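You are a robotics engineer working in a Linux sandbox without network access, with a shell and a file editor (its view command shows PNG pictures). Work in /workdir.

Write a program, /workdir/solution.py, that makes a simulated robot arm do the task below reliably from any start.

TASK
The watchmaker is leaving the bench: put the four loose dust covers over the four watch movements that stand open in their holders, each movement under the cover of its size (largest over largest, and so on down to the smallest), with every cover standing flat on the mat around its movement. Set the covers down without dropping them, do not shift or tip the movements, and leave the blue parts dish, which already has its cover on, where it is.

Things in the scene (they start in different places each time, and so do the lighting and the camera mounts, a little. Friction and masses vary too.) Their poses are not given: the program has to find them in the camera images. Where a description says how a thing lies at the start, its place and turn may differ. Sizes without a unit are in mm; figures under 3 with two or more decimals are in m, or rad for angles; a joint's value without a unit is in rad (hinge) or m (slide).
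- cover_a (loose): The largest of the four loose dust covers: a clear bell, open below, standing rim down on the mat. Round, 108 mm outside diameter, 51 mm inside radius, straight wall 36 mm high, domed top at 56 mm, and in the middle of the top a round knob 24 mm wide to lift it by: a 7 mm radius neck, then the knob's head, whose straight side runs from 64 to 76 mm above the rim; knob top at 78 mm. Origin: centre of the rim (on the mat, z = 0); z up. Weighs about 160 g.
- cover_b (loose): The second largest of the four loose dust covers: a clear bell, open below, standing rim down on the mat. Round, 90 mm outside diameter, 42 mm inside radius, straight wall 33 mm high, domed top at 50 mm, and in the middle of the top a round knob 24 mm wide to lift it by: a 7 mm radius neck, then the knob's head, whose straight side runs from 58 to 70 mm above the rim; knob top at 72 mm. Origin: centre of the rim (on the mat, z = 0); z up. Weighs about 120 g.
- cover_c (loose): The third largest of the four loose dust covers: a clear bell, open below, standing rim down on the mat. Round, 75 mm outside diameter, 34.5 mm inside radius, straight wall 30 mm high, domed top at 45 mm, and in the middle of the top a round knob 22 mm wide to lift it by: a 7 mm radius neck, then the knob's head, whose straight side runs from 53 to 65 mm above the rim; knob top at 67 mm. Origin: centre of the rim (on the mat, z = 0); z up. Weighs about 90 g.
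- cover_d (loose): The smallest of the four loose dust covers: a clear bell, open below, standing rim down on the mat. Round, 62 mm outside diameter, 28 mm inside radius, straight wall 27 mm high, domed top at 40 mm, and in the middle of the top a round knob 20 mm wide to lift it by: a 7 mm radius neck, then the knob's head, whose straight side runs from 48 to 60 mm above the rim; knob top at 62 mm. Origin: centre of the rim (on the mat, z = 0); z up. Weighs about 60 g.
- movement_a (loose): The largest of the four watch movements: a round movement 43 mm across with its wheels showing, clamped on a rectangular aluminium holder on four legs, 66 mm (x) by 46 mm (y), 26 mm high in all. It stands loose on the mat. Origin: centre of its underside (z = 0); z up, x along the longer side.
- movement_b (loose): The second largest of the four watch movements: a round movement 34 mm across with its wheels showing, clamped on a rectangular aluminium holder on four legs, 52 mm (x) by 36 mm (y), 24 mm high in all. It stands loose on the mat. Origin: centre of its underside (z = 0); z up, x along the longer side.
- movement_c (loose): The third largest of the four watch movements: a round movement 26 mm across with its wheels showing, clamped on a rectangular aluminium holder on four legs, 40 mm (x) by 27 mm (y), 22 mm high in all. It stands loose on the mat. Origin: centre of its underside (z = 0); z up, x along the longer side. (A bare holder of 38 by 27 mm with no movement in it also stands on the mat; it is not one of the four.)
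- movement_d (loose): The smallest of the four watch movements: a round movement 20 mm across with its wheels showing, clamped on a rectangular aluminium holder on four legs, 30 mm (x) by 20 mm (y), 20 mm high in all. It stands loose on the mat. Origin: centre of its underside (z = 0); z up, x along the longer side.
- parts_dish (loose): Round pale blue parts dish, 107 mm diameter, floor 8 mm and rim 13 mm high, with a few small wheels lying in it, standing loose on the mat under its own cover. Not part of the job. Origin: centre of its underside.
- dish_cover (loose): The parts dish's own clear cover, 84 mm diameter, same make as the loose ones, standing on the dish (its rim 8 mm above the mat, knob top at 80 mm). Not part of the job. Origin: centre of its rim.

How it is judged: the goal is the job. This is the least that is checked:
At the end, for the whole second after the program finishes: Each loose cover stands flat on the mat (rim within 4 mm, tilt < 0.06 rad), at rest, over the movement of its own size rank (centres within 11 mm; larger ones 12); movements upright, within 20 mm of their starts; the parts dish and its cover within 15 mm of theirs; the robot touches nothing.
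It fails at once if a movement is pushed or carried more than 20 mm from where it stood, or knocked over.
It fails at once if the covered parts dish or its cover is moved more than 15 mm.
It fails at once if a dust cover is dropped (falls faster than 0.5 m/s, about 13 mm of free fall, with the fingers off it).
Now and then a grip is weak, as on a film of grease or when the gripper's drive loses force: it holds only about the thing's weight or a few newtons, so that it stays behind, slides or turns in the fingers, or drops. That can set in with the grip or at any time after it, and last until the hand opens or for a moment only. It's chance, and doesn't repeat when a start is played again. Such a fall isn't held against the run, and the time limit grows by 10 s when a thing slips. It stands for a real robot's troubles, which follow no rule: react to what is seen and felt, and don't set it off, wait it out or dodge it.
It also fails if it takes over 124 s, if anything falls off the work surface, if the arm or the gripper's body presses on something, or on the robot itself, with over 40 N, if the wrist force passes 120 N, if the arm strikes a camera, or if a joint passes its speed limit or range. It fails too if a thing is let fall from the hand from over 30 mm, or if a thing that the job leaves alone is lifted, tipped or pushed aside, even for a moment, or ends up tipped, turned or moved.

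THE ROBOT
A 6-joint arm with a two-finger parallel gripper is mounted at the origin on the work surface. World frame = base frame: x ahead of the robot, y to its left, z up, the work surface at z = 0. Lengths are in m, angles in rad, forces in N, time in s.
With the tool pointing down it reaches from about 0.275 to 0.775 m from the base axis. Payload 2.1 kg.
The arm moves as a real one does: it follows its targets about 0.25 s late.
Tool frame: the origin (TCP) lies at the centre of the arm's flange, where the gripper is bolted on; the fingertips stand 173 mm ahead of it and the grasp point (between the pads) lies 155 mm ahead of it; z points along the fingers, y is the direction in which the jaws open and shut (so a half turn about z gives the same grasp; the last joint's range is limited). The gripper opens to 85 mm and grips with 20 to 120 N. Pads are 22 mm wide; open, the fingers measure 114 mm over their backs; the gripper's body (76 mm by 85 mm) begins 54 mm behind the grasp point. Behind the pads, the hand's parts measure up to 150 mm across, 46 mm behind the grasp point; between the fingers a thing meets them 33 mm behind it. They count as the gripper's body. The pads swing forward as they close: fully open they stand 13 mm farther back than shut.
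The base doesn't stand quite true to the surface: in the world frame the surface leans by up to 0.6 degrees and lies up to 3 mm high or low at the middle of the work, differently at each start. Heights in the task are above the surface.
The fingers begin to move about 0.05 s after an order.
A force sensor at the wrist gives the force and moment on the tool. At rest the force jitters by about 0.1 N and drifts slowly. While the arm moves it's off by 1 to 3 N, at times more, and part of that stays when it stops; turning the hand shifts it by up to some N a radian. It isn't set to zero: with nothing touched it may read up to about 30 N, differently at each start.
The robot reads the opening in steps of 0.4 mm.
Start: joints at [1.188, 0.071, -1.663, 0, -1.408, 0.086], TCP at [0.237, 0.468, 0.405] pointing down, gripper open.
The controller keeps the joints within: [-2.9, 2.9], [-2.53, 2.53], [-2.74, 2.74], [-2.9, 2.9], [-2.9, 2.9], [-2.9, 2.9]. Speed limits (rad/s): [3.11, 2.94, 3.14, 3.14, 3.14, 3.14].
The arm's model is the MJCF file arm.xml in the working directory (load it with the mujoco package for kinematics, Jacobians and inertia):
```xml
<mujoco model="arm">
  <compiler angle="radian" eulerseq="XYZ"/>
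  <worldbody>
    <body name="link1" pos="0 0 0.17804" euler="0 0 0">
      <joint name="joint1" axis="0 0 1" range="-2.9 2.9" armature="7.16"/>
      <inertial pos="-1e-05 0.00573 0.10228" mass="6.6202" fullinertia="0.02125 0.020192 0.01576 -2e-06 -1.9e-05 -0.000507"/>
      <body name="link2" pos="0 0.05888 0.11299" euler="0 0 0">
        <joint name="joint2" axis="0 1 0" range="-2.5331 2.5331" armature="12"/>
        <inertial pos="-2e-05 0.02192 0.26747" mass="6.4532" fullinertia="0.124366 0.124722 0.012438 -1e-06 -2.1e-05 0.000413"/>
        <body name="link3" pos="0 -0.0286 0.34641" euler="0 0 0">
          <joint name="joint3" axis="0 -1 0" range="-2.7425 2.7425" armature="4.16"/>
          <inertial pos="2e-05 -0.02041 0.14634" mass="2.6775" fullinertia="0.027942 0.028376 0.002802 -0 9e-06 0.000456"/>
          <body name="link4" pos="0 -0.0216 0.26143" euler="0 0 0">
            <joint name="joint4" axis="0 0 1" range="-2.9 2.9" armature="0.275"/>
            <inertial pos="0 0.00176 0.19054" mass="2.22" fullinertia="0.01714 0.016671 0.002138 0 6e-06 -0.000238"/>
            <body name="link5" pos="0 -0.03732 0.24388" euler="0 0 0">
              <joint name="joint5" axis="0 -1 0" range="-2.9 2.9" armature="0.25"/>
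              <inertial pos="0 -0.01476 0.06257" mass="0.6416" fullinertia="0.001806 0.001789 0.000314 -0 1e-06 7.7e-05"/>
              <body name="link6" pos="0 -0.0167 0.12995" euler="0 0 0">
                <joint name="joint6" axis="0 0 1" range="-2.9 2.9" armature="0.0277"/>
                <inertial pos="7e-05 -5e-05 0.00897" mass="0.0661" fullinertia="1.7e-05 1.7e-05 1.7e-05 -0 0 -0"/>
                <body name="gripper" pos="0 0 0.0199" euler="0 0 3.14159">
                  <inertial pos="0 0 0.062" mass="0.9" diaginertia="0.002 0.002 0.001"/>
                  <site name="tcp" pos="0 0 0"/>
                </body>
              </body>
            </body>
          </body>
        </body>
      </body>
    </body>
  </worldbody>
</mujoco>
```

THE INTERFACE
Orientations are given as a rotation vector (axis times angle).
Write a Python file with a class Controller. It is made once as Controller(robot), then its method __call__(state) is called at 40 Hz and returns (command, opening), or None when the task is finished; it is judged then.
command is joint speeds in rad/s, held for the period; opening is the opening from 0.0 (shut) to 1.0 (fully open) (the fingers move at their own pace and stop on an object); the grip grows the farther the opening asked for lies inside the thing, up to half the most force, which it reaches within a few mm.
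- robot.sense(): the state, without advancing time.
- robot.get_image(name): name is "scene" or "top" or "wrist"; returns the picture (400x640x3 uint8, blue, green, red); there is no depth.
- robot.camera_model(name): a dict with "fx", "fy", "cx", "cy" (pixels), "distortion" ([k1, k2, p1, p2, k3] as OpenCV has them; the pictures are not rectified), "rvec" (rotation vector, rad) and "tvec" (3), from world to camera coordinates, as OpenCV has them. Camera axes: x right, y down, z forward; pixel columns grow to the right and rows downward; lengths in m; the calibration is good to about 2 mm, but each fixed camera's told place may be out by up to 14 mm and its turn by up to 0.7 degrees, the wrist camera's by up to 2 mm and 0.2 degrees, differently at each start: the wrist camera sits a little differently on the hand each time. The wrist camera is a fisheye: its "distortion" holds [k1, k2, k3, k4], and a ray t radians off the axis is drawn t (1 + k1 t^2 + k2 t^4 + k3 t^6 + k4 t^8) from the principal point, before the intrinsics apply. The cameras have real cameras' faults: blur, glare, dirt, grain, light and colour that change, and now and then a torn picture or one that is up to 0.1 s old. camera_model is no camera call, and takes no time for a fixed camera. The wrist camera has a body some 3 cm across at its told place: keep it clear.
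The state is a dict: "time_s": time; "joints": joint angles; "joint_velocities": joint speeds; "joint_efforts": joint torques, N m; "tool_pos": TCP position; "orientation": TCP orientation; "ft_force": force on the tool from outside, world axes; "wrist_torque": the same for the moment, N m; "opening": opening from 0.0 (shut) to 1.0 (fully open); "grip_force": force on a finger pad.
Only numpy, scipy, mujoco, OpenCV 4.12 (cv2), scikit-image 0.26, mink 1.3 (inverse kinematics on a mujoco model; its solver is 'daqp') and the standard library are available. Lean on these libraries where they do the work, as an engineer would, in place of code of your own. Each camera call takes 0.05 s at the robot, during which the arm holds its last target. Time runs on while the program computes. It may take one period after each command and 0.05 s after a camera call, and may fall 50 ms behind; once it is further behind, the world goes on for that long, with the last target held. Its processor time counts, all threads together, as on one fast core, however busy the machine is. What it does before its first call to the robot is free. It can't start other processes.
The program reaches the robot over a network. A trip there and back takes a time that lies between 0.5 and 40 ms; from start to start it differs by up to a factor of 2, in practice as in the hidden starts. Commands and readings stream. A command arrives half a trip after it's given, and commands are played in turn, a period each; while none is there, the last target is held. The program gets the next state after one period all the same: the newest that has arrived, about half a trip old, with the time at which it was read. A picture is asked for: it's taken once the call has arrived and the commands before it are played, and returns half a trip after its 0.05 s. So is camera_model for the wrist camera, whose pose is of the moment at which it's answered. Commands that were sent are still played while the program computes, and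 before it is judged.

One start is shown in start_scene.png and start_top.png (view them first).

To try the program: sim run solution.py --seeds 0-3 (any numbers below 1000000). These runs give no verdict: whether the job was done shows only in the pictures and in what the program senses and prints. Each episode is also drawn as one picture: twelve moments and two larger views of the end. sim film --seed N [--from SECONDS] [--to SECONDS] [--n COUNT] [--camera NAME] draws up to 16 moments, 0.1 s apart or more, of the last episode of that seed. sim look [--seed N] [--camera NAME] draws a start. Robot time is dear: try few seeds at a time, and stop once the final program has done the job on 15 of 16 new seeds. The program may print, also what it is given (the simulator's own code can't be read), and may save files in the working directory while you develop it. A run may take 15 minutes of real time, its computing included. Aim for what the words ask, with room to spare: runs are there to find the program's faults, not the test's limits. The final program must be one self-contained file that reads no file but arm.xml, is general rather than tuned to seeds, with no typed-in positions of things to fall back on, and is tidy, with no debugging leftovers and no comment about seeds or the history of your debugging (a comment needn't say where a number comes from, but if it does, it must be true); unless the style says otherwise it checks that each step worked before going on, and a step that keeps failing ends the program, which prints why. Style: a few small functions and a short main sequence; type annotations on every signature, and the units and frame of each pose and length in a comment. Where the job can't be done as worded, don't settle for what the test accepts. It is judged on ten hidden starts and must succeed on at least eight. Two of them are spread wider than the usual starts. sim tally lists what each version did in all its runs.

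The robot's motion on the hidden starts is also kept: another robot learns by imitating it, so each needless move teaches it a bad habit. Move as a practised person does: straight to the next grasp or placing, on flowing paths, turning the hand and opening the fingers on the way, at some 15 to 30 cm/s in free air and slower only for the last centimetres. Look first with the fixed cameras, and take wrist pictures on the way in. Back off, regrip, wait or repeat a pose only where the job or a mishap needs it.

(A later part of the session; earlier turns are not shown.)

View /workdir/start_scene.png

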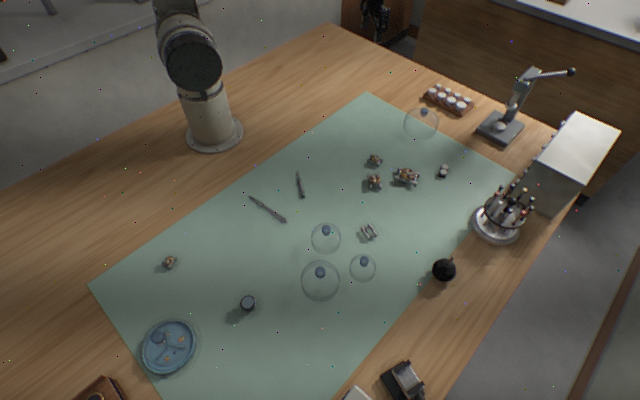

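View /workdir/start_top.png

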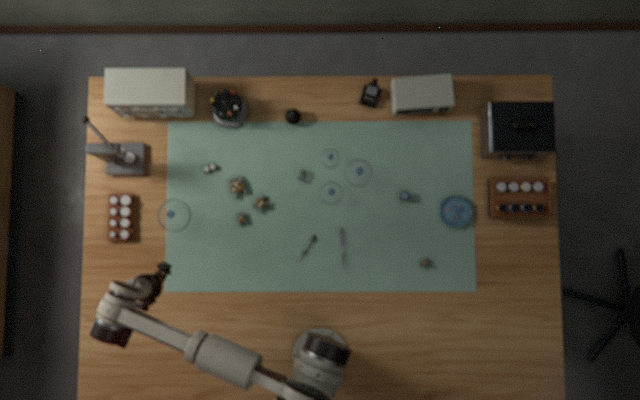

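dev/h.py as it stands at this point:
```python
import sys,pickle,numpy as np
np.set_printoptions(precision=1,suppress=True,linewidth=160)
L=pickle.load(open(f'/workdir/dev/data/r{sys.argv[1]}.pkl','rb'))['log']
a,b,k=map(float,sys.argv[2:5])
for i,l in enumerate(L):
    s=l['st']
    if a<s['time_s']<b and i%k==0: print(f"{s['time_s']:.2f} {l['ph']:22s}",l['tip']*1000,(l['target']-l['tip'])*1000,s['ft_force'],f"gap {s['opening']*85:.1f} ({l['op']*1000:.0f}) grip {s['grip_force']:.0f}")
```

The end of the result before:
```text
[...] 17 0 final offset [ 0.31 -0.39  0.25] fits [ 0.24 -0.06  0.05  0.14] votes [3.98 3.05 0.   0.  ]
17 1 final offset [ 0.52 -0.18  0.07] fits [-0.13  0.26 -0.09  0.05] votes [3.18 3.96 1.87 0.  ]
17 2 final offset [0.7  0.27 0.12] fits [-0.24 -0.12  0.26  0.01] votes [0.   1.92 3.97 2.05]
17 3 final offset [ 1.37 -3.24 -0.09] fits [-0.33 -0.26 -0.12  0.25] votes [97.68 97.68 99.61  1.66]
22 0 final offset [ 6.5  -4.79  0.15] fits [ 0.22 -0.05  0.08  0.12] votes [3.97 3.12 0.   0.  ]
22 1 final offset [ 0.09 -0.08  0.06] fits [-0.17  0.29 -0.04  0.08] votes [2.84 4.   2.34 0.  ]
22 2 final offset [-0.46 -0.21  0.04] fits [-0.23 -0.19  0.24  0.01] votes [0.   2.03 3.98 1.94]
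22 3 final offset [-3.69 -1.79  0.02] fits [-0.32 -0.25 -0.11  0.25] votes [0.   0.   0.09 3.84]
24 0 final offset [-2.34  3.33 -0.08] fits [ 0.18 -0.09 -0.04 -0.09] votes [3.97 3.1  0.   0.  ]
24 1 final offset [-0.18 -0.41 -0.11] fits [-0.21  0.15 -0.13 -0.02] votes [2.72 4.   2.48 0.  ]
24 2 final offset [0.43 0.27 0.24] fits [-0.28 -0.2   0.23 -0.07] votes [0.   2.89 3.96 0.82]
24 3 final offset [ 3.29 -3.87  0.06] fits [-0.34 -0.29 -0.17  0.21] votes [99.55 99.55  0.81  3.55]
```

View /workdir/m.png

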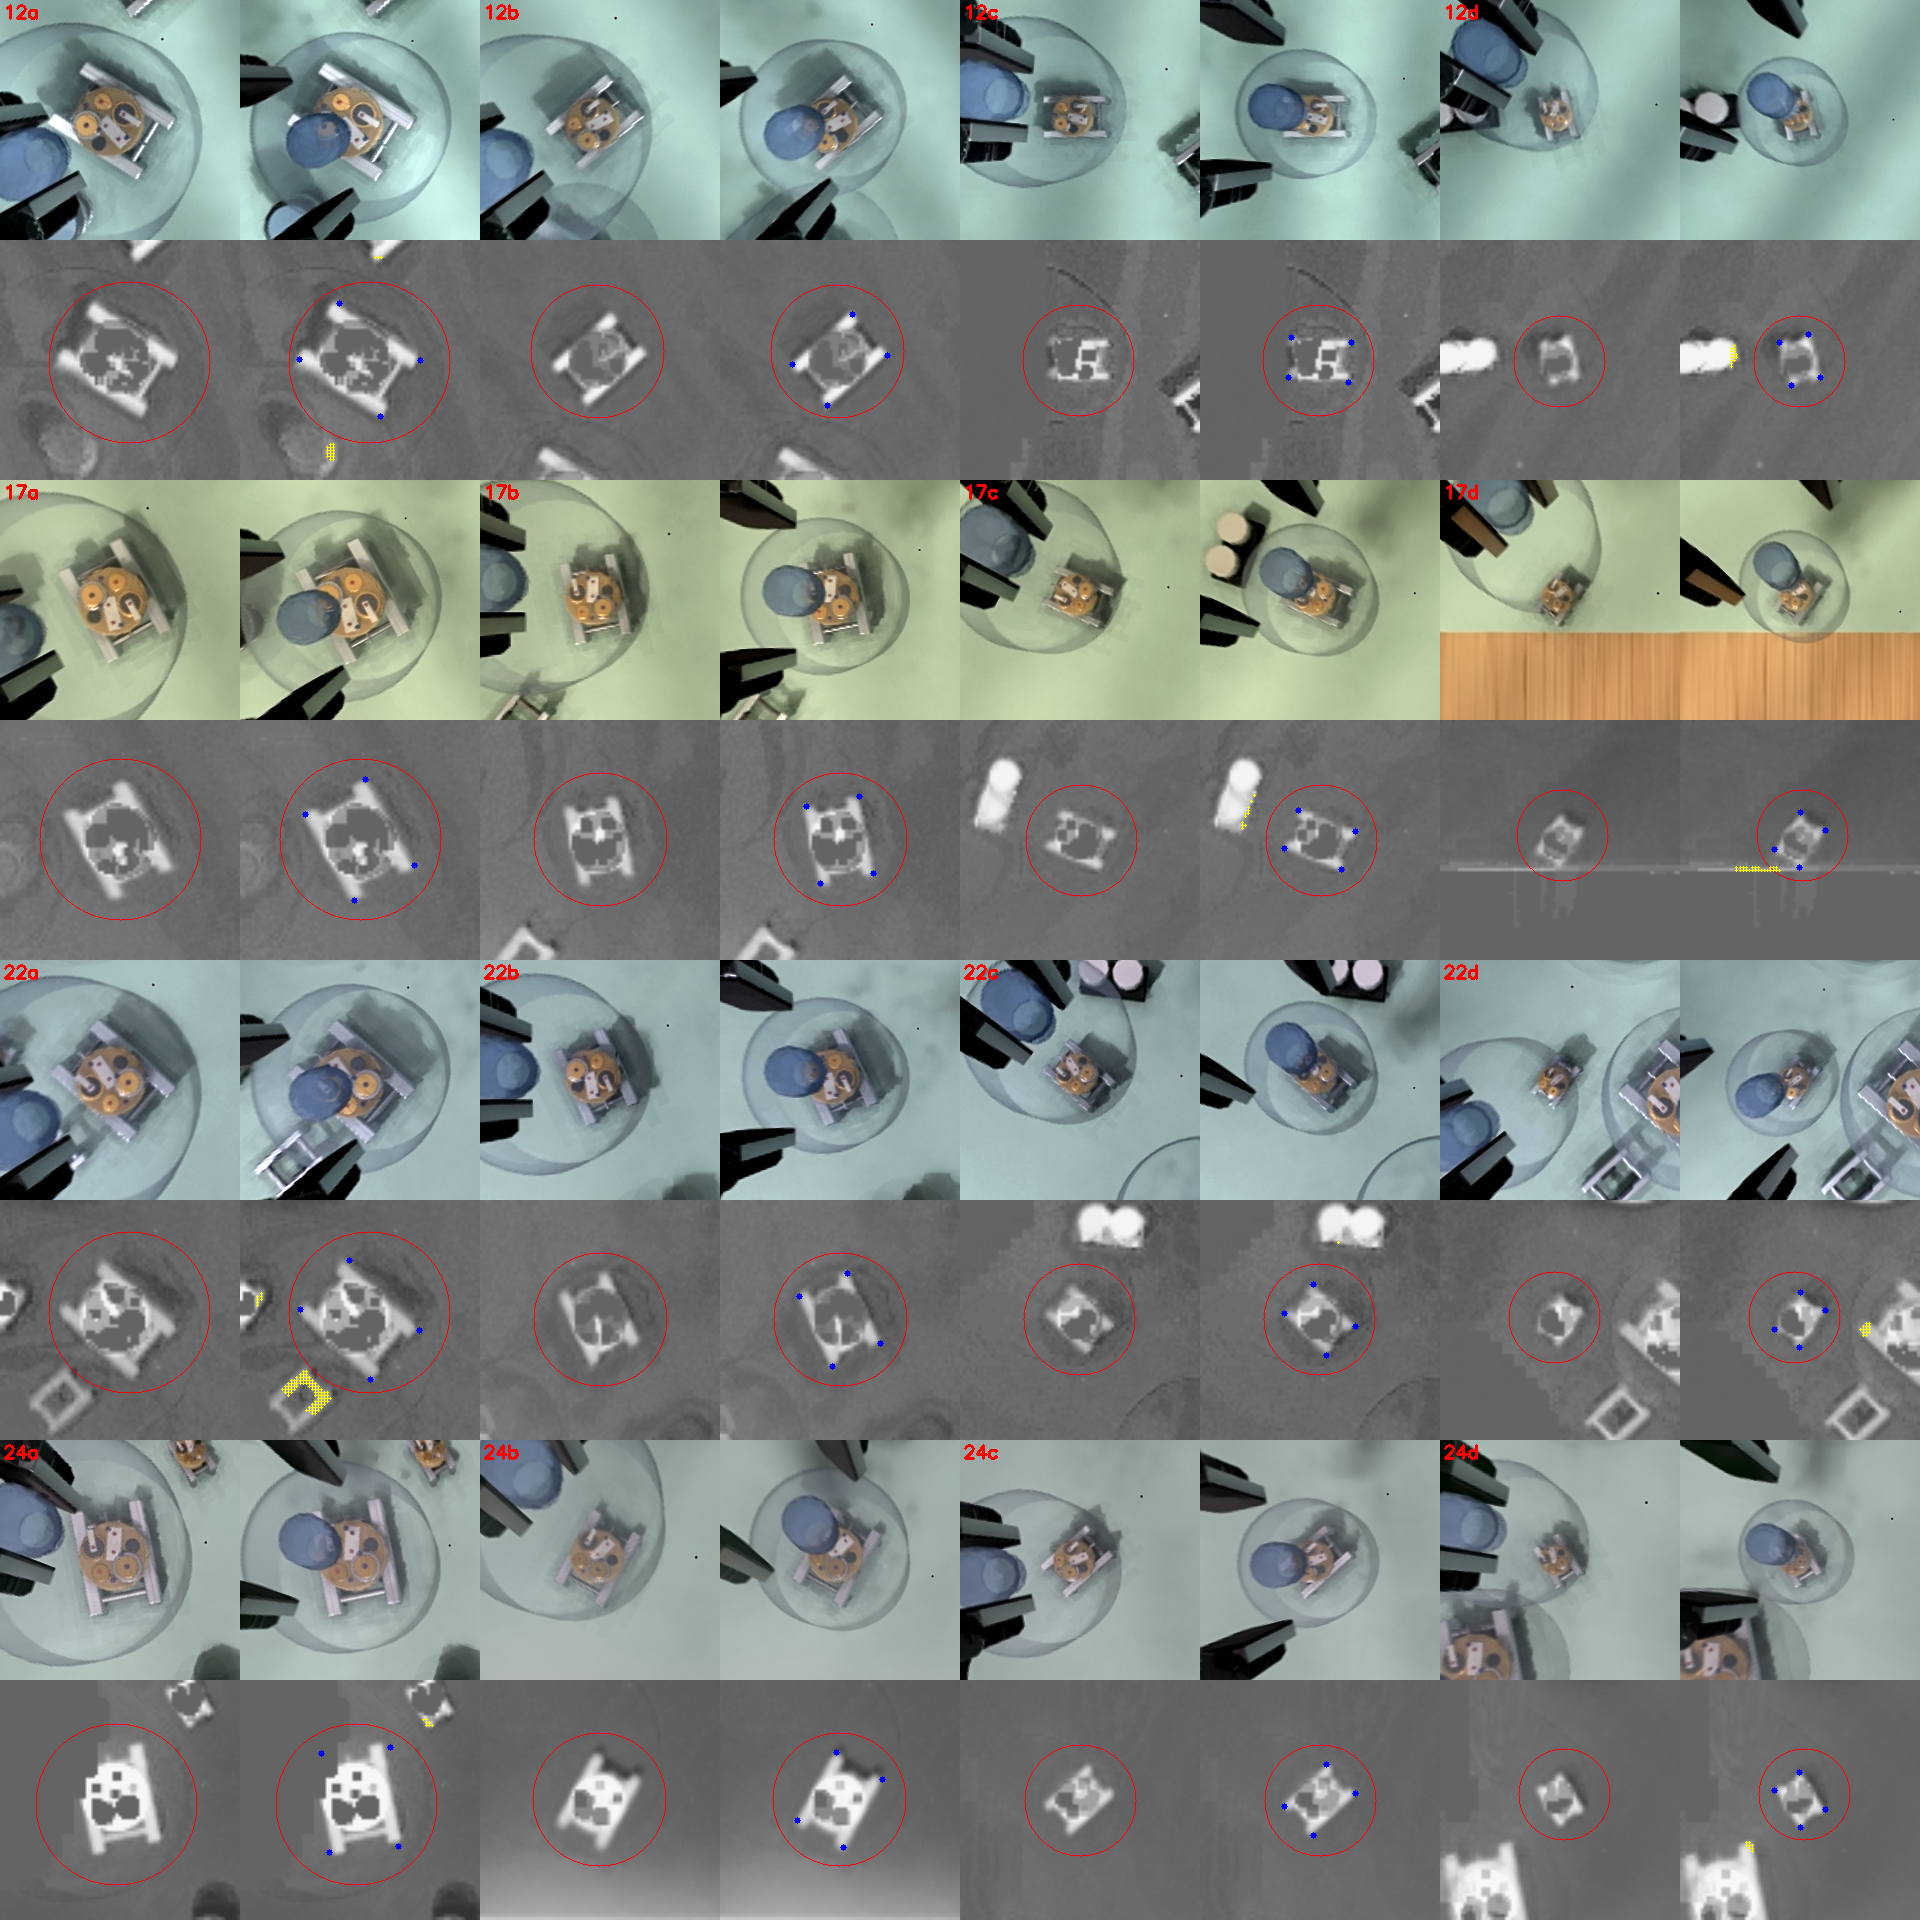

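```bash
cd /workdir; python dev/replay.py 17 | tail -32; python dev/h.py 17 31.5 35 4;  python dev/replay.py 24 12 | grep -E "^t|cover   3|movement3|down|->"| cut -c1-150
```

View /workdir/m.png

```text
   movement3 d=0.25 search 24 step 0.8 None [0.09 0.15 0.28 0.38] abs None
   -> age 0.9413116341191804 plane [ 0.44 -1.09  6.72] mount [-0.2  -0.59  0.11] 36ms
t 25.425 tip [ 0.6  -0.    0.11] v [-0.21 -0.01  0.01]
   cover   1 d=0.25 search 24 step 0.6 [-0.04 -0.11] [0.09 1.   0.4  0.91] abs [669.53   0.32]
   movement3 d=0.29 search 23 step 0.9 None [0.14 0.26 0.34 0.35] abs None
   -> age 0.9442983385159854 plane [ 0.44 -1.09  6.72] mount [-0.2  -0.59  0.11] 35ms
t 26.0417 tip [ 0.55 -0.01  0.09] v [-0.02 -0.   -0.07]
   cover   1 d=0.24 search 10 step 0.5 [1.08 0.36] [0.15 1.   0.22 0.82] abs [670.67   0.85]
   cover   3 d=0.25 search 8 step 0.6 [0.17 1.68] [0.07 0.   0.21 1.  ] abs [546.47  -5.69]
   -> age 1.1733770088644426 plane [ 0.33 -0.53  6.87] mount [-0.35 -0.56  0.08] 27ms
hand 3 [-1.  -1.  -1.8 -0.1] 0.0 0.0
t 29.1667 tip [0.52 0.25 0.14] v [-0.03  0.28  0.  ]
   cover   2 d=0.28 search 32 step 0.8 [-0.41  4.49] [0.52 0.43 0.99 0.4 ] abs [582.23 310.15]
   movement3 d=0.37 search 9 step 1.4 None [0.15 0.25 0.33 0.51] abs None
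   movement3 d=0.37 search 24 step 1.4 None [0.29 0.36 0.41 0.49] abs None
   cover   1 d=0.40 search 10 step 1.5 [ 0.51 -2.17] [0.64 0.71 0.35 0.36] abs [672.73   3.11]
   -> age 1.3254859128925507 plane [0.38 0.19 6.98] mount [-0.36 -0.53  0.09] 42ms
hand 3 [-0.7 -1.  -2.   0.2] 0.0 0.0
t 29.9083 tip [0.5  0.43 0.14] v [-0.03  0.27 -0.  ]
   movement3 d=0.29 search 28 step 0.8 [-0.44  0.32] [0.18 0.24 0.34 0.76] abs [484.33 498.61]
   cover   2 d=0.33 search 10 step 1.0 [-0.1  -0.37] [0.41 0.72 0.93 0.31] abs [583.3  306.11]
   -> age 1.364292000795864 plane [0.41 0.2  7.13] mount [-0.37 -0.54  0.1 ] 29ms
hand 3 [-0.9 -0.5 -1.9  0.1] 0.0 0.0
t 30.575 tip [0.49 0.49 0.12] v [-0.01  0.01 -0.1 ]
   movement3 d=0.27 search 8 step 0.8 [0.   0.46] [0.11 0.18 0.29 0.68] abs [484.77 498.9 ]
   cover   2 d=0.36 search 14 step 1.5 [ 0.56 -1.39] [0.62 0.65 0.52 0.46] abs [583.96 305.13]
   -> age 1.4368319144554729 plane [0.38 0.42 6.96] mount [-0.35 -0.54  0.09] 27ms
down 3 -3.2 offset [ 5.5 -7. ] gap 2.0 False lever 0.28
t 33.1667 tip [0.49 0.49 0.09] v [0.   0.   0.14]
   cover   3 d=0.23 search 14 step 0.6 [-5.07  3.8 ] [ 0.07 -0.03  0.13  0.85] abs [485.4  495.78]
   -> age 1.5227730404333326 plane [0.4  0.38 7.09] mount [-0.42 -0.53  0.09] 14ms
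All four movements are covered.
31.57 place/descend          [489.2 492.   53.9] [ 0.  -0.1 -5.3] [21.3  2.9 -7.3] gap 18.5 (17) grip 28
31.68 place/descend          [489.3 492.1  52.1] [-0.1 -0.2 -4.4] [21.3  2.7 -7.3] gap 18.5 (17) grip 28
31.77 place/descend          [489.3 492.1  50.7] [-0.1 -0.2 -4. ] [21.   2.6 -7. ] gap 18.5 (17) grip 28
31.88 place/descend          [489.3 492.1  49.4] [-0.1 -0.2 -3.7] [21.   2.8 -7.1] gap 18.5 (17) grip 28
31.98 place/descend          [489.3 492.1  48.2] [-0.1 -0.1 -3.6] [20.9  3.  -6.3] gap 18.5 (17) grip 28
32.08 place/descend          [489.4 492.2  47.6] [-0.3 -0.3 -3.9] [20.8  2.4 -3.5] gap 18.5 (17) grip 28
32.17 place/descend          [489.5 492.3  46.6] [-0.3 -0.4 -3.9] [21.1  2.8 -3.7] gap 18.5 (17) grip 28
32.27 place/descend          [489.4 492.2  45.4] [-0.3 -0.3 -1.6] [20.9  3.1  1. ] gap 18.5 (17) grip 30
32.38 withdraw               [489.5 492.3  45.3] [-0.4 -0.4  0.5] [18.6  2.2  7.2] gap 18.8 (50) grip 28
32.48 withdraw/follow        [489.8 492.3  45. ] [-0.6 -0.3  0.8] [22.   2.3 -3.5] gap 25.9 (50) grip 1
32.58 withdraw/follow        [489.5 492.   44.6] [-0.4 -0.   3.9] [21.3  2.7 -6.5] gap 40.9 (50) grip 0
32.67 withdraw/follow        [489.2 491.6  44.6] [-0.   0.3 12.4] [21.3  2.9 -6.4] gap 50.1 (50) grip 0
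32.77 withdraw/follow        [488.7 491.   45.3] [ 0.5  0.9 25.9] [21.6  3.  -7.2] gap 50.1 (50) grip 0
32.88 withdraw/follow        [488.6 490.9  50.2] [ 0.5  1.  37. ] [20.6  3.1 -7.4] gap 50.1 (50) grip 0
32.98 withdraw/follow        [489.  491.4  60.3] [ 0.2  0.6 40. ] [20.9  2.6 -6.8] gap 50.1 (50) grip 0
33.08                        [489.7 492.3  86.3] [-0.5 -0.4 20.9] [21.5  2.8 -7.1] gap 50.1 (50) grip 0
33.27                        [489.9 492.5  96.8] [-0.7 -0.6 12. ] [21.4  3.3 -6. ] gap 50.1 (50) grip 0
33.37                        [489.6 492.2 102.4] [-0.4 -0.3  6.5] [21.   2.8 -6.2] gap 50.1 (50) grip 0
33.47                        [489.4 492.  105.4] [-0.2 -0.   3.5] [21.3  2.9 -6. ] gap 50.1 (50) grip 0
33.57                        [489.3 491.9 107.1] [-0.1  0.1  1.8] [21.   3.  -6.5] gap 50.1 (50) grip 0
33.67                        [489.2 491.8 108. ] [-0.1  0.1  0.9] [21.   2.8 -6.8] gap 50.1 (50) grip 0
t 0.825 tip [0.24 0.47 0.23] v [-0.  0.  0.]
   -> age 0.16736875559547523 plane [ 0.21 -0.06  0.85] mount [ 0.03 -0.09  0.05] 20ms
t 2.2167 tip [0.45 0.36 0.17] v [ 0.25 -0.12 -0.07]
   -> age 0.3784465770973476 plane [0.4  0.23 1.3 ] mount [ 0.01 -0.24  0.1 ] 49ms
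t 2.9583 tip [0.61 0.28 0.12] v [ 0.24 -0.13 -0.07]
   movement3 d=0.34 search 25 step 1.2 None [0.09 0.13 0.12 0.12] abs None
   -> age 0.02667519748772234 plane [ 0.15 -0.59  1.15] mount [-0.13 -0.38  0.04] 28ms
t 3.5333 tip [0.66 0.25 0.1 ] v [ 0.02 -0.02 -0.04]
   -> age -0.0043269985382128956 plane [ 0.39 -0.32  1.81] mount [-0.15 -0.43  0.1 ] 23ms
t 5.7333 tip [0.62 0.23 0.12] v [-0.19 -0.07  0.02]
   -> age -0.323232946210292 plane [ 0.45 -0.21  1.94] mount [-0.16  0.11  0.07] 22ms
t 6.475 tip [0.46 0.17 0.12] v [-0.24 -0.09  0.  ]
   -> age -0.4673151422508408 plane [ 0.28 -0.29  2.47] mount [-0.16  0.26  0.02] 30ms
t 7.0167 tip [0.41 0.15 0.11] v [-0.02 -0.01 -0.04]
   movement3 d=0.28 search 24 step 0.9 [-4.08 10.28] [0.16 0.23 0.38 0.77] abs [456.77  79.56]
   -> age -0.5887991503483746 plane [-0.02  0.97  3.21] mount [-0.16  0.25 -0.05] 68ms
t 7.2083 tip [0.41 0.15 0.11] v [-0.01 -0.   -0.02]
   movement3 d=0.27 search 8 step 0.8 [-0.23  0.55] [0.14 0.23 0.35 0.76] abs [456.78  79.66]
   -> age -0.5904699765360611 plane [-0.05  1.05  3.31] mount [-0.16  0.24 -0.06] 45ms
down 0 -2.3 offset [-2.5  3.5] gap 6.0 False lever 0.11
t 9.9083 tip [0.41 0.15 0.09] v [0.   0.   0.11]
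   movement3 d=0.25 search 9 step 0.8 [-0.31 -0.47] [0.13 0.2  0.36 0.76] abs [456.53  78.83]
   -> age -0.8175328193905465 plane [-0.01  0.67  4.58] mount [-0.17  0.22 -0.04] 45ms
t 10.5583 tip [0.44 0.13 0.11] v [ 0.14 -0.11  0.  ]
   movement3 d=0.27 search 19 step 0.8 [ 1.08 -1.53] [0.16 0.18 0.31 0.72] abs [457.85  77.95]
   -> age -0.9252932934472683 plane [-0.18  0.21  5.21] mount [-0.18  0.21 -0.08] 55ms
t 11.3 tip [0.57 0.02 0.11] v [ 0.2  -0.17 -0.  ]
   -> age -1.0140183192071113 plane [-0.23  0.24  5.39] mount [-0.24  0.2  -0.1 ] 37ms
t 11.8917 tip [ 0.61 -0.02  0.09] v [ 0.02 -0.01 -0.06]
   movement3 d=0.30 search 24 step 1.1 None [0.3  0.34 0.33 0.31] abs None
   -> age -1.20585491093487 plane [-0.78 -0.33  6.77] mount [-0.34  0.18 -0.24] 41ms
t 14.1583 tip [ 0.63 -0.09  0.1 ] v [ 0.05 -0.21 -0.  ]
   movement3 d=0.34 search 25 step 1.4 None [0.4  0.48 0.33 0.43] abs None
   -> age -1.255167599508279 plane [-0.73 -0.26  6.69] mount [-0.36  0.29 -0.24] 40ms
t 14.7083 tip [ 0.64 -0.14  0.1 ] v [ 0.01 -0.03 -0.03]
   -> age -1.2665780844647798 plane [-0.87 -0.5   7.29] mount [-0.42  0.33 -0.28] 27ms
down 2 0.5 offset [0. 0.] gap 87.4 False lever 0.25
t 16.9333 tip [ 0.64 -0.14  0.08] v [ 0.   -0.    0.13]
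   -> age -1.2874524099231128 plane [-0.85 -0.43  7.23] mount [-0.43  0.33 -0.28] 22ms
t 18.025 tip [ 0.57 -0.28  0.1 ] v [-0.12 -0.25 -0.  ]
   cover   3 d=0.37 search 22 step 1.5 [-0.85 -7.73] [-0.02  0.01  0.3   0.58] abs [ 464.87 -495.45]
   -> age -1.4378175300697502 plane [-0.55 -0.98  5.93] mount [-0.45  0.32 -0.2 ] 40ms
t 18.7667 tip [ 0.49 -0.44  0.1 ] v [-0.12 -0.24 -0.  ]
   cover   3 d=0.27 search 30 step 0.8 [-1.88 -4.43] [-0.21 -0.08  0.13  0.95] abs [ 462.88 -497.59]
   movement3 d=0.28 search 25 step 0.8 None [0.22 0.24 0.22 0.28] abs None
   -> age -1.4259954982295469 plane [-0.62 -0.74  6.21] mount [-0.47  0.32 -0.21] 55ms
t 19.3833 tip [ 0.47 -0.49  0.09] v [-0.   -0.02 -0.06]
   movement3 d=0.24 search 25 step 0.7 None [0.14 0.23 0.25 0.25] abs None
   cover   3 d=0.25 search 15 step 0.6 [-3.07 -3.95] [-0.07 -0.17  0.15  0.97] abs [ 461.54 -498.17]
   -> age -1.297651022377995 plane [-1.01  0.43  8.02] mount [-0.6   0.33 -0.32] 52ms
t 22.9083 tip [ 0.46 -0.16  0.15] v [-0.    0.28 -0.  ]
   movement3 d=0.41 search 9 step 1.5 None [0.11 0.16 0.31 0.5 ] abs None
   movement3 d=0.49 search 25 step 1.5 None [0.25 0.22 0.26 0.3 ] abs None
   -> age -1.6551005190338806 plane [-1.14  3.    8.3 ] mount [-0.74  0.29 -0.35] 39ms
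t 23.6583 tip [0.46 0.02 0.15] v [-0.    0.26 -0.  ]
   movement3 d=0.31 search 28 step 0.9 [-1.58  1.34] [0.16 0.2  0.32 0.71] abs [455.11  79.47]
   -> age -1.4436178920880736 plane [-1.27  2.71  8.19] mount [-0.88  0.41 -0.41] 53ms
t 24.375 tip [0.46 0.07 0.11] v [-0.    0.01 -0.12]
   movement3 d=0.27 search 8 step 0.8 [-0.31  0.01] [0.13 0.15 0.24 0.63] abs [456.2   78.02]
   -> age -1.427078297906651 plane [-1.25  2.73  8.22] mount [-0.89  0.45 -0.41] 37ms
down 3 3.7 offset [ 3.5 -3.5] gap 6.2 False lever 0.34
t 26.3417 tip [0.46 0.07 0.08] v [0.   0.   0.13]
   cover   3 d=0.23 search 13 step 0.6 [-0.38 -0.22] [0.   0.02 0.19 0.81] abs [459.7   74.16]
   -> age -1.4290810110982877 plane [-1.26  2.73  8.26] mount [-0.88  0.45 -0.41] 27ms
t 27.0083 tip [0.45 0.03 0.1 ] v [-0.02 -0.19  0.  ]
   cover   3 d=0.26 search 21 step 0.6 [ 0.15 -0.04] [0.14 0.08 0.33 0.84] abs [459.6   73.97]
   -> age -1.3572196197480026 plane [-1.23  3.12  8.13] mount [-0.88  0.46 -0.4 ] 36ms
t 27.7583 tip [ 0.44 -0.14  0.1 ] v [-0.03 -0.26 -0.  ]
   cover   3 d=0.33 search 9 step 1.3 [ 0.22 -1.56] [ 0.14 -0.03  0.2   0.69] abs [460.03  69.14]
   -> age -1.2176115449627867 plane [-1.26  3.34  8.01] mount [-0.86  0.49 -0.42] 40ms
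t 28.3583 tip [ 0.43 -0.19  0.09] v [ 0.   -0.02 -0.05]
   -> age -1.26214462407677 plane [-1.33  4.07  8.13] mount [-0.93  0.48 -0.44] 35ms
t 32.0 tip [0.46 0.2  0.16] v [0.02 0.28 0.  ]
   cover   3 d=0.34 search 30 step 1.0 [0.8 0.6] [0.2  0.35 0.53 0.92] abs [460.61  75.37]
   -> age -1.2261217565951994 plane [-1.32  4.    8.12] mount [-0.91  0.47 -0.44] 30ms
t 32.7417 tip [0.47 0.38 0.16] v [ 0.02  0.26 -0.  ]
   movement3 d=0.47 search 24 step 1.5 None [0.18 0.22 0.29 0.36] abs None
   -> age -1.2781704257824302 plane [-1.33  4.13  8.09] mount [-0.9   0.46 -0.44] 42ms
t 33.4583 tip [0.48 0.44 0.13] v [-0.    0.01 -0.12]
   -> age -1.317665480989607 plane [-1.33  4.21  8.06] mount [-0.89  0.46 -0.45] 19ms
down 1 0.3 offset [0. 0.] gap 198.0 False lever 0.49
t 35.6833 tip [0.48 0.44 0.09] v [0.   0.   0.12]
   -> age -1.3172656416353745 plane [-1.32  4.18  8.13] mount [-0.9   0.46 -0.44] 22ms
```

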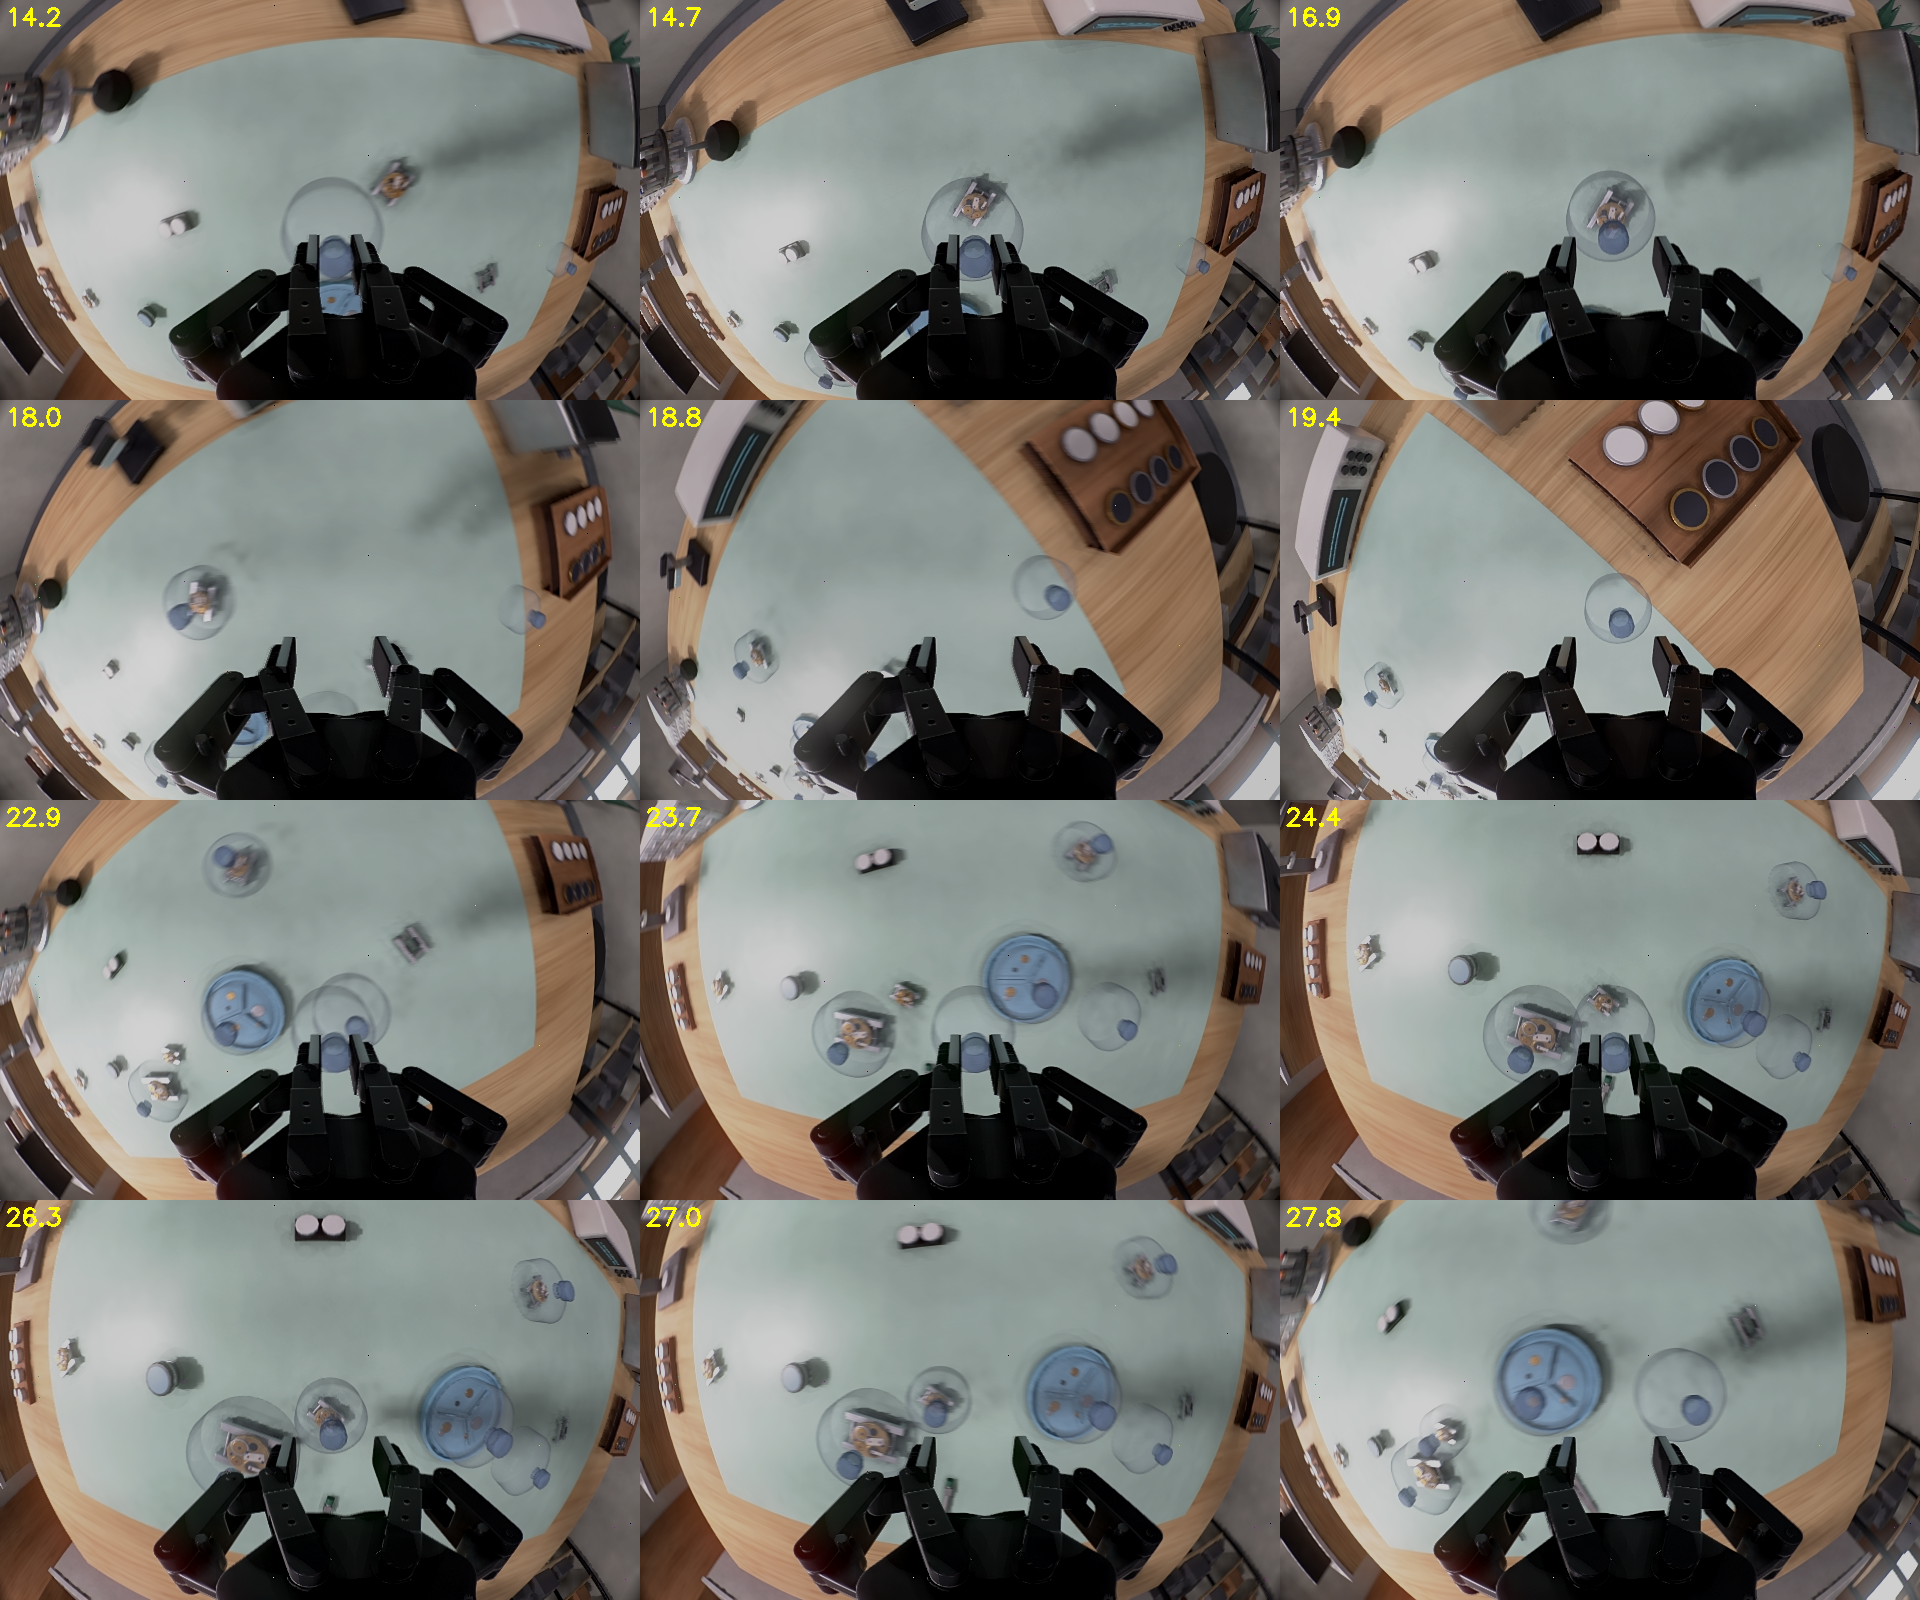

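```bash
cd /workdir; python dev/replay.py 24 | grep -E "^hand|^down"; python dev/h.py 24 19.3 21.4 4;  python dev/h.py 24 24.8 26 2; python dev/h.py 24 8.2 9.3 3
```

```text
hand 0 [-0.9  0.6 -0.7 -0.8] 0.0 0.0
hand 0 [-1.1  1.1 -0.6 -0.4] 0.0 0.0
hand 0 [-1.8  1.  -0.5 -0.1] 0.0 0.0
hand 0 [-1.8  1.  -0.8  0. ] 0.0 0.0
down 0 -2.3 offset [-2.5  3.5] gap 6.0 False lever 0.11
hand 2 [-0.9 -0.8 -0.2 -0.6] 0.0 0.0
hand 2 [-0.9 -0.5 -1.3 -0.2] 0.0 0.0
down 2 0.5 offset [0. 0.] gap 87.4 False lever 0.25
hand 3 [ 1.5 -0.6  0.2  0.1] 0.0 0.0
hand 3 [ 1.1  0.4  0.2 -0.4] 0.0 0.0
hand 3 [ 0.9  0.1  0.5 -0.3] 0.0 0.0
down 3 3.7 offset [ 3.5 -3.5] gap 6.2 False lever 0.34
hand 1 [-1.2  0.8 -1.1  0.2] 0.0 0.0
hand 1 [-1.  -0.1 -1.2  0. ] 0.0 0.0
hand 1 [-1.1 -0.  -1.2  0. ] 0.0 0.0
down 1 0.3 offset [0. 0.] gap 198.0 False lever 0.49
19.43 pick/descend           [ 464.9 -493.    83.4] [ -1.4  -1.3 -14.5] [ 0.2 -1.7  7.1] gap 50.1 (50) grip 0
19.53 pick/descend           [ 464.3 -493.2   77.4] [ -2.7  -3.  -11.5] [-0.4 -1.3  7.1] gap 50.1 (50) grip 0
19.63 pick/descend           [ 464.  -493.8   73.4] [ -3.5  -3.5 -12.4] [ 0.5 -2.1  6.8] gap 50.1 (50) grip 0
19.73 pick/descend           [ 463.1 -494.9   69.9] [ -2.6  -2.4 -17.3] [-0.  -2.5  7.2] gap 50.1 (50) grip 0
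19.83 pick/descend           [ 462.  -496.2   65.8] [ -1.5  -1.1 -21.7] [-0.9 -1.9  6.4] gap 50.1 (50) grip 0
19.93 pick/descend           [ 461.3 -497.    59.7] [ -0.8  -0.3 -20.2] [-0.6 -2.1  8. ] gap 50.1 (50) grip 0
20.03 pick/descend           [ 460.8 -497.1   52.1] [ -0.3  -0.2 -13.4] [-0.3 -3.1  6.8] gap 50.1 (50) grip 0
20.13 pick/descend           [ 460.5 -497.    45.5] [ 0.1 -0.3 -6.8] [ 0.  -2.1  6.8] gap 50.1 (50) grip 0
20.23 pick                   [ 460.4 -497.    41.7] [ 0.1 -0.3 -3. ] [-0.3 -2.4  7.4] gap 50.1 (17) grip 0
20.33 pick                   [ 460.6 -497.2   40.2] [-0.  -0.1 -1.6] [-0.1 -2.7  7. ] gap 46.5 (17) grip 0
20.43 pick                   [ 460.7 -497.4   39.7] [-0.1  0.1 -1. ] [-0.4 -2.4  6.8] gap 32.0 (17) grip 0
20.53 place/approach/travel/follow [ 460.7 -497.4   39.5] [-0.2  0.1 -0.8] [-0.7 -0.9 14.3] gap 18.1 (17) grip 37
20.63 place/approach/travel/follow [ 460.7 -497.4   39.5] [-0.2  0.1  0.8] [-0.5 -0.5 17.6] gap 17.8 (17) grip 44
20.73 place/approach/travel/follow [ 460.7 -497.4   39.5] [-0.2  0.1  8. ] [-0.4 -0.5 17.8] gap 17.8 (17) grip 44
20.83 place/approach/travel/follow [ 460.7 -497.4   39.6] [-0.2  0.1 22.5] [ 0.5 -2.6  7.3] gap 17.8 (17) grip 43
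20.93 place/approach/travel/follow [ 459.7 -496.5   41.5] [ 0.8 -0.8 41.3] [-0.  -2.3  5.1] gap 17.8 (17) grip 43
21.03 place/approach/travel/follow [ 459.6 -496.5   50.3] [ 0.9 -0.8 55.3] [ 0.5 -1.7  5.5] gap 17.8 (17) grip 43
21.13 place/approach/travel/follow [ 460.3 -497.1   66. ] [ 0.3 -0.2 59.5] [-0.2 -1.7  5.8] gap 17.8 (17) grip 43
21.23 place/approach/travel/follow [ 460.9 -497.6   85.7] [-0.3  1.1 53.2] [ 0.4 -3.3  5.6] gap 17.8 (17) grip 43
21.33 place/approach/travel/follow [ 461.2 -498.   105.7] [-0.7  6.4 39.2] [-0.6 -2.1  5.2] gap 17.8 (17) grip 43
24.82 place/descend          [459.   73.8  82. ] [ -0.4  -0.  -22.3] [-1.6 -2.4  6.7] gap 17.8 (17) grip 41
24.88 place/descend          [459.   73.8  78.9] [ -0.4  -0.  -23. ] [-2.4 -2.1  6.8] gap 17.8 (17) grip 41
24.93 place/descend          [459.   73.8  75.5] [ -0.4  -0.1 -22.8] [-2.7 -2.4  5.7] gap 17.8 (17) grip 41
24.98 place/descend          [459.   73.8  71.7] [ -0.3  -0.1 -21.7] [-2.3 -2.   6.4] gap 17.8 (17) grip 41
25.02 place/descend          [458.9  73.8  67.8] [ -0.2  -0.  -19.7] [-2.  -2.7  6.9] gap 17.8 (17) grip 41
25.07 place/descend          [458.8  73.8  63.9] [ -0.1  -0.  -16.9] [-1.3 -2.8  6.2] gap 17.8 (17) grip 41
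25.12 place/descend          [458.6  73.8  60.2] [ -0.    0.  -13.9] [-2.2 -1.9  6.4] gap 17.8 (17) grip 41
25.18 place/descend          [458.5  73.7  56.9] [  0.1   0.  -11.1] [-2.1 -1.7  6.2] gap 17.8 (17) grip 41
25.23 place/descend          [458.5  73.7  54.1] [ 0.2  0.1 -8.8] [-2.7 -1.8  5.9] gap 17.8 (17) grip 41
25.27 place/descend          [458.4  73.7  51.8] [ 0.2  0.1 -7. ] [-2.5 -2.   5.7] gap 17.8 (17) grip 41
25.32 place/descend          [458.5  73.7  50.1] [ 0.2  0.1 -5.8] [-2.  -2.3  5.5] gap 17.8 (17) grip 41
25.38 place/descend          [458.6  73.8  48.8] [ 0.1  0.  -4.9] [-1.9 -2.1  5.4] gap 17.8 (17) grip 41
25.43 place/descend          [458.7  73.8  47.8] [-0.   0.  -4.4] [-2.  -2.5  5.9] gap 17.8 (17) grip 41
25.48 place/descend          [458.8  73.7  47.3] [-0.1  0.1  0.4] [-5.8 -3.6 30.4] gap 17.8 (17) grip 43
25.52 withdraw               [458.8  73.7  47.3] [-0.2  0.1  0.5] [-9.2 -3.7 35.5] gap 17.8 (50) grip 43
25.57 withdraw               [459.   73.8  47.3] [-0.4  0.   0.5] [-9.6 -3.8 39. ] gap 17.8 (50) grip 44
25.62 withdraw               [459.4  73.9  47. ] [-0.8 -0.1  0.8] [-2.5 -1.8  6.1] gap 21.3 (50) grip 0
25.68 withdraw/follow        [459.4  73.9  46.6] [-0.8 -0.1  1.2] [-2.3 -2.2  7.5] gap 28.8 (50) grip 0
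25.73 withdraw/follow        [459.3  73.8  46.6] [-0.6 -0.1  2. ] [-2.  -2.1  7.5] gap 35.9 (50) grip 0
25.77 withdraw/follow        [458.9  73.8  46.6] [-0.3  0.   3.9] [-2.2 -2.1  7.6] gap 43.4 (50) grip 0
25.82 withdraw/follow        [458.6  73.7  46.6] [0.  0.1 7.3] [-2.2 -2.1  7.4] gap 49.4 (50) grip 0
25.88 withdraw/follow        [458.4  73.6  46.7] [ 0.2  0.2 12. ] [-1.8 -2.3  7.3] gap 50.1 (50) grip 0
25.93 withdraw/follow        [458.1  73.5  47.1] [ 0.5  0.2 17.9] [-2.  -1.8  7.5] gap 50.1 (50) grip 0
25.98 withdraw/follow        [457.8  73.5  48. ] [ 0.9  0.3 24.2] [-2.2 -1.7  7. ] gap 50.1 (50) grip 0
8.23 place/descend          [406.9 149.1  75.6] [  0.1   0.1 -12.2] [-2.4 -2.7  5.5] gap 22.0 (21) grip 45
8.31 place/descend          [406.9 149.   71.2] [ 0.2  0.1 -8.6] [-2.8 -3.   5.5] gap 22.0 (21) grip 45
8.38 place/descend          [406.9 149.1  68.1] [ 0.2  0.1 -6.2] [-2.8 -2.5  5.1] gap 22.0 (21) grip 45
8.46 place/descend          [407.  149.1  66. ] [ 0.1  0.1 -4.9] [-2.5 -2.2  5.8] gap 22.0 (21) grip 45
8.53 place/descend          [407.1 149.2  64.6] [-0.   0.  -4.2] [-2.7 -2.4  5.6] gap 22.0 (21) grip 45
8.61 place/descend          [407.2 149.2  63.4] [-0.1 -0.  -3.8] [-2.6 -2.4  5.7] gap 22.0 (21) grip 45
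8.68 place/descend          [407.2 149.2  62.4] [-0.1 -0.  -3.6] [-2.2 -2.3  5.7] gap 22.0 (21) grip 45
8.76 place/descend          [407.2 149.2  61.5] [-0.1 -0.  -3.4] [-1.9 -2.6  5.9] gap 22.0 (21) grip 45
8.83 place/descend          [407.2 149.2  60.7] [-0.1 -0.  -3.3] [-1.8 -2.9  5.7] gap 22.0 (21) grip 45
8.91 place/descend          [407.2 149.2  59.8] [-0.1 -0.  -3.2] [-2.3 -2.5  5.6] gap 22.0 (21) grip 45
8.98 place/descend          [407.2 149.2  59. ] [-0.1 -0.  -3.2] [-2.6 -2.2  6. ] gap 22.0 (21) grip 45
9.06 place/descend          [407.2 149.2  58.6] [-0.1 -0.   0.4] [-5.7 -2.6 26.9] gap 22.0 (21) grip 47
9.13 withdraw               [407.2 149.2  58.5] [-0.1 -0.   0.4] [-8.9 -3.6 33.4] gap 22.0 (50) grip 47
9.21 withdraw               [407.5 149.4  58.3] [-0.4 -0.2  0.6] [-2.1 -2.4  7.1] gap 25.6 (50) grip 0
9.28 withdraw/follow        [407.5 149.4  58. ] [-0.5 -0.2  1.3] [-2.5 -2.3  7.1] gap 36.2 (50) grip 0
```

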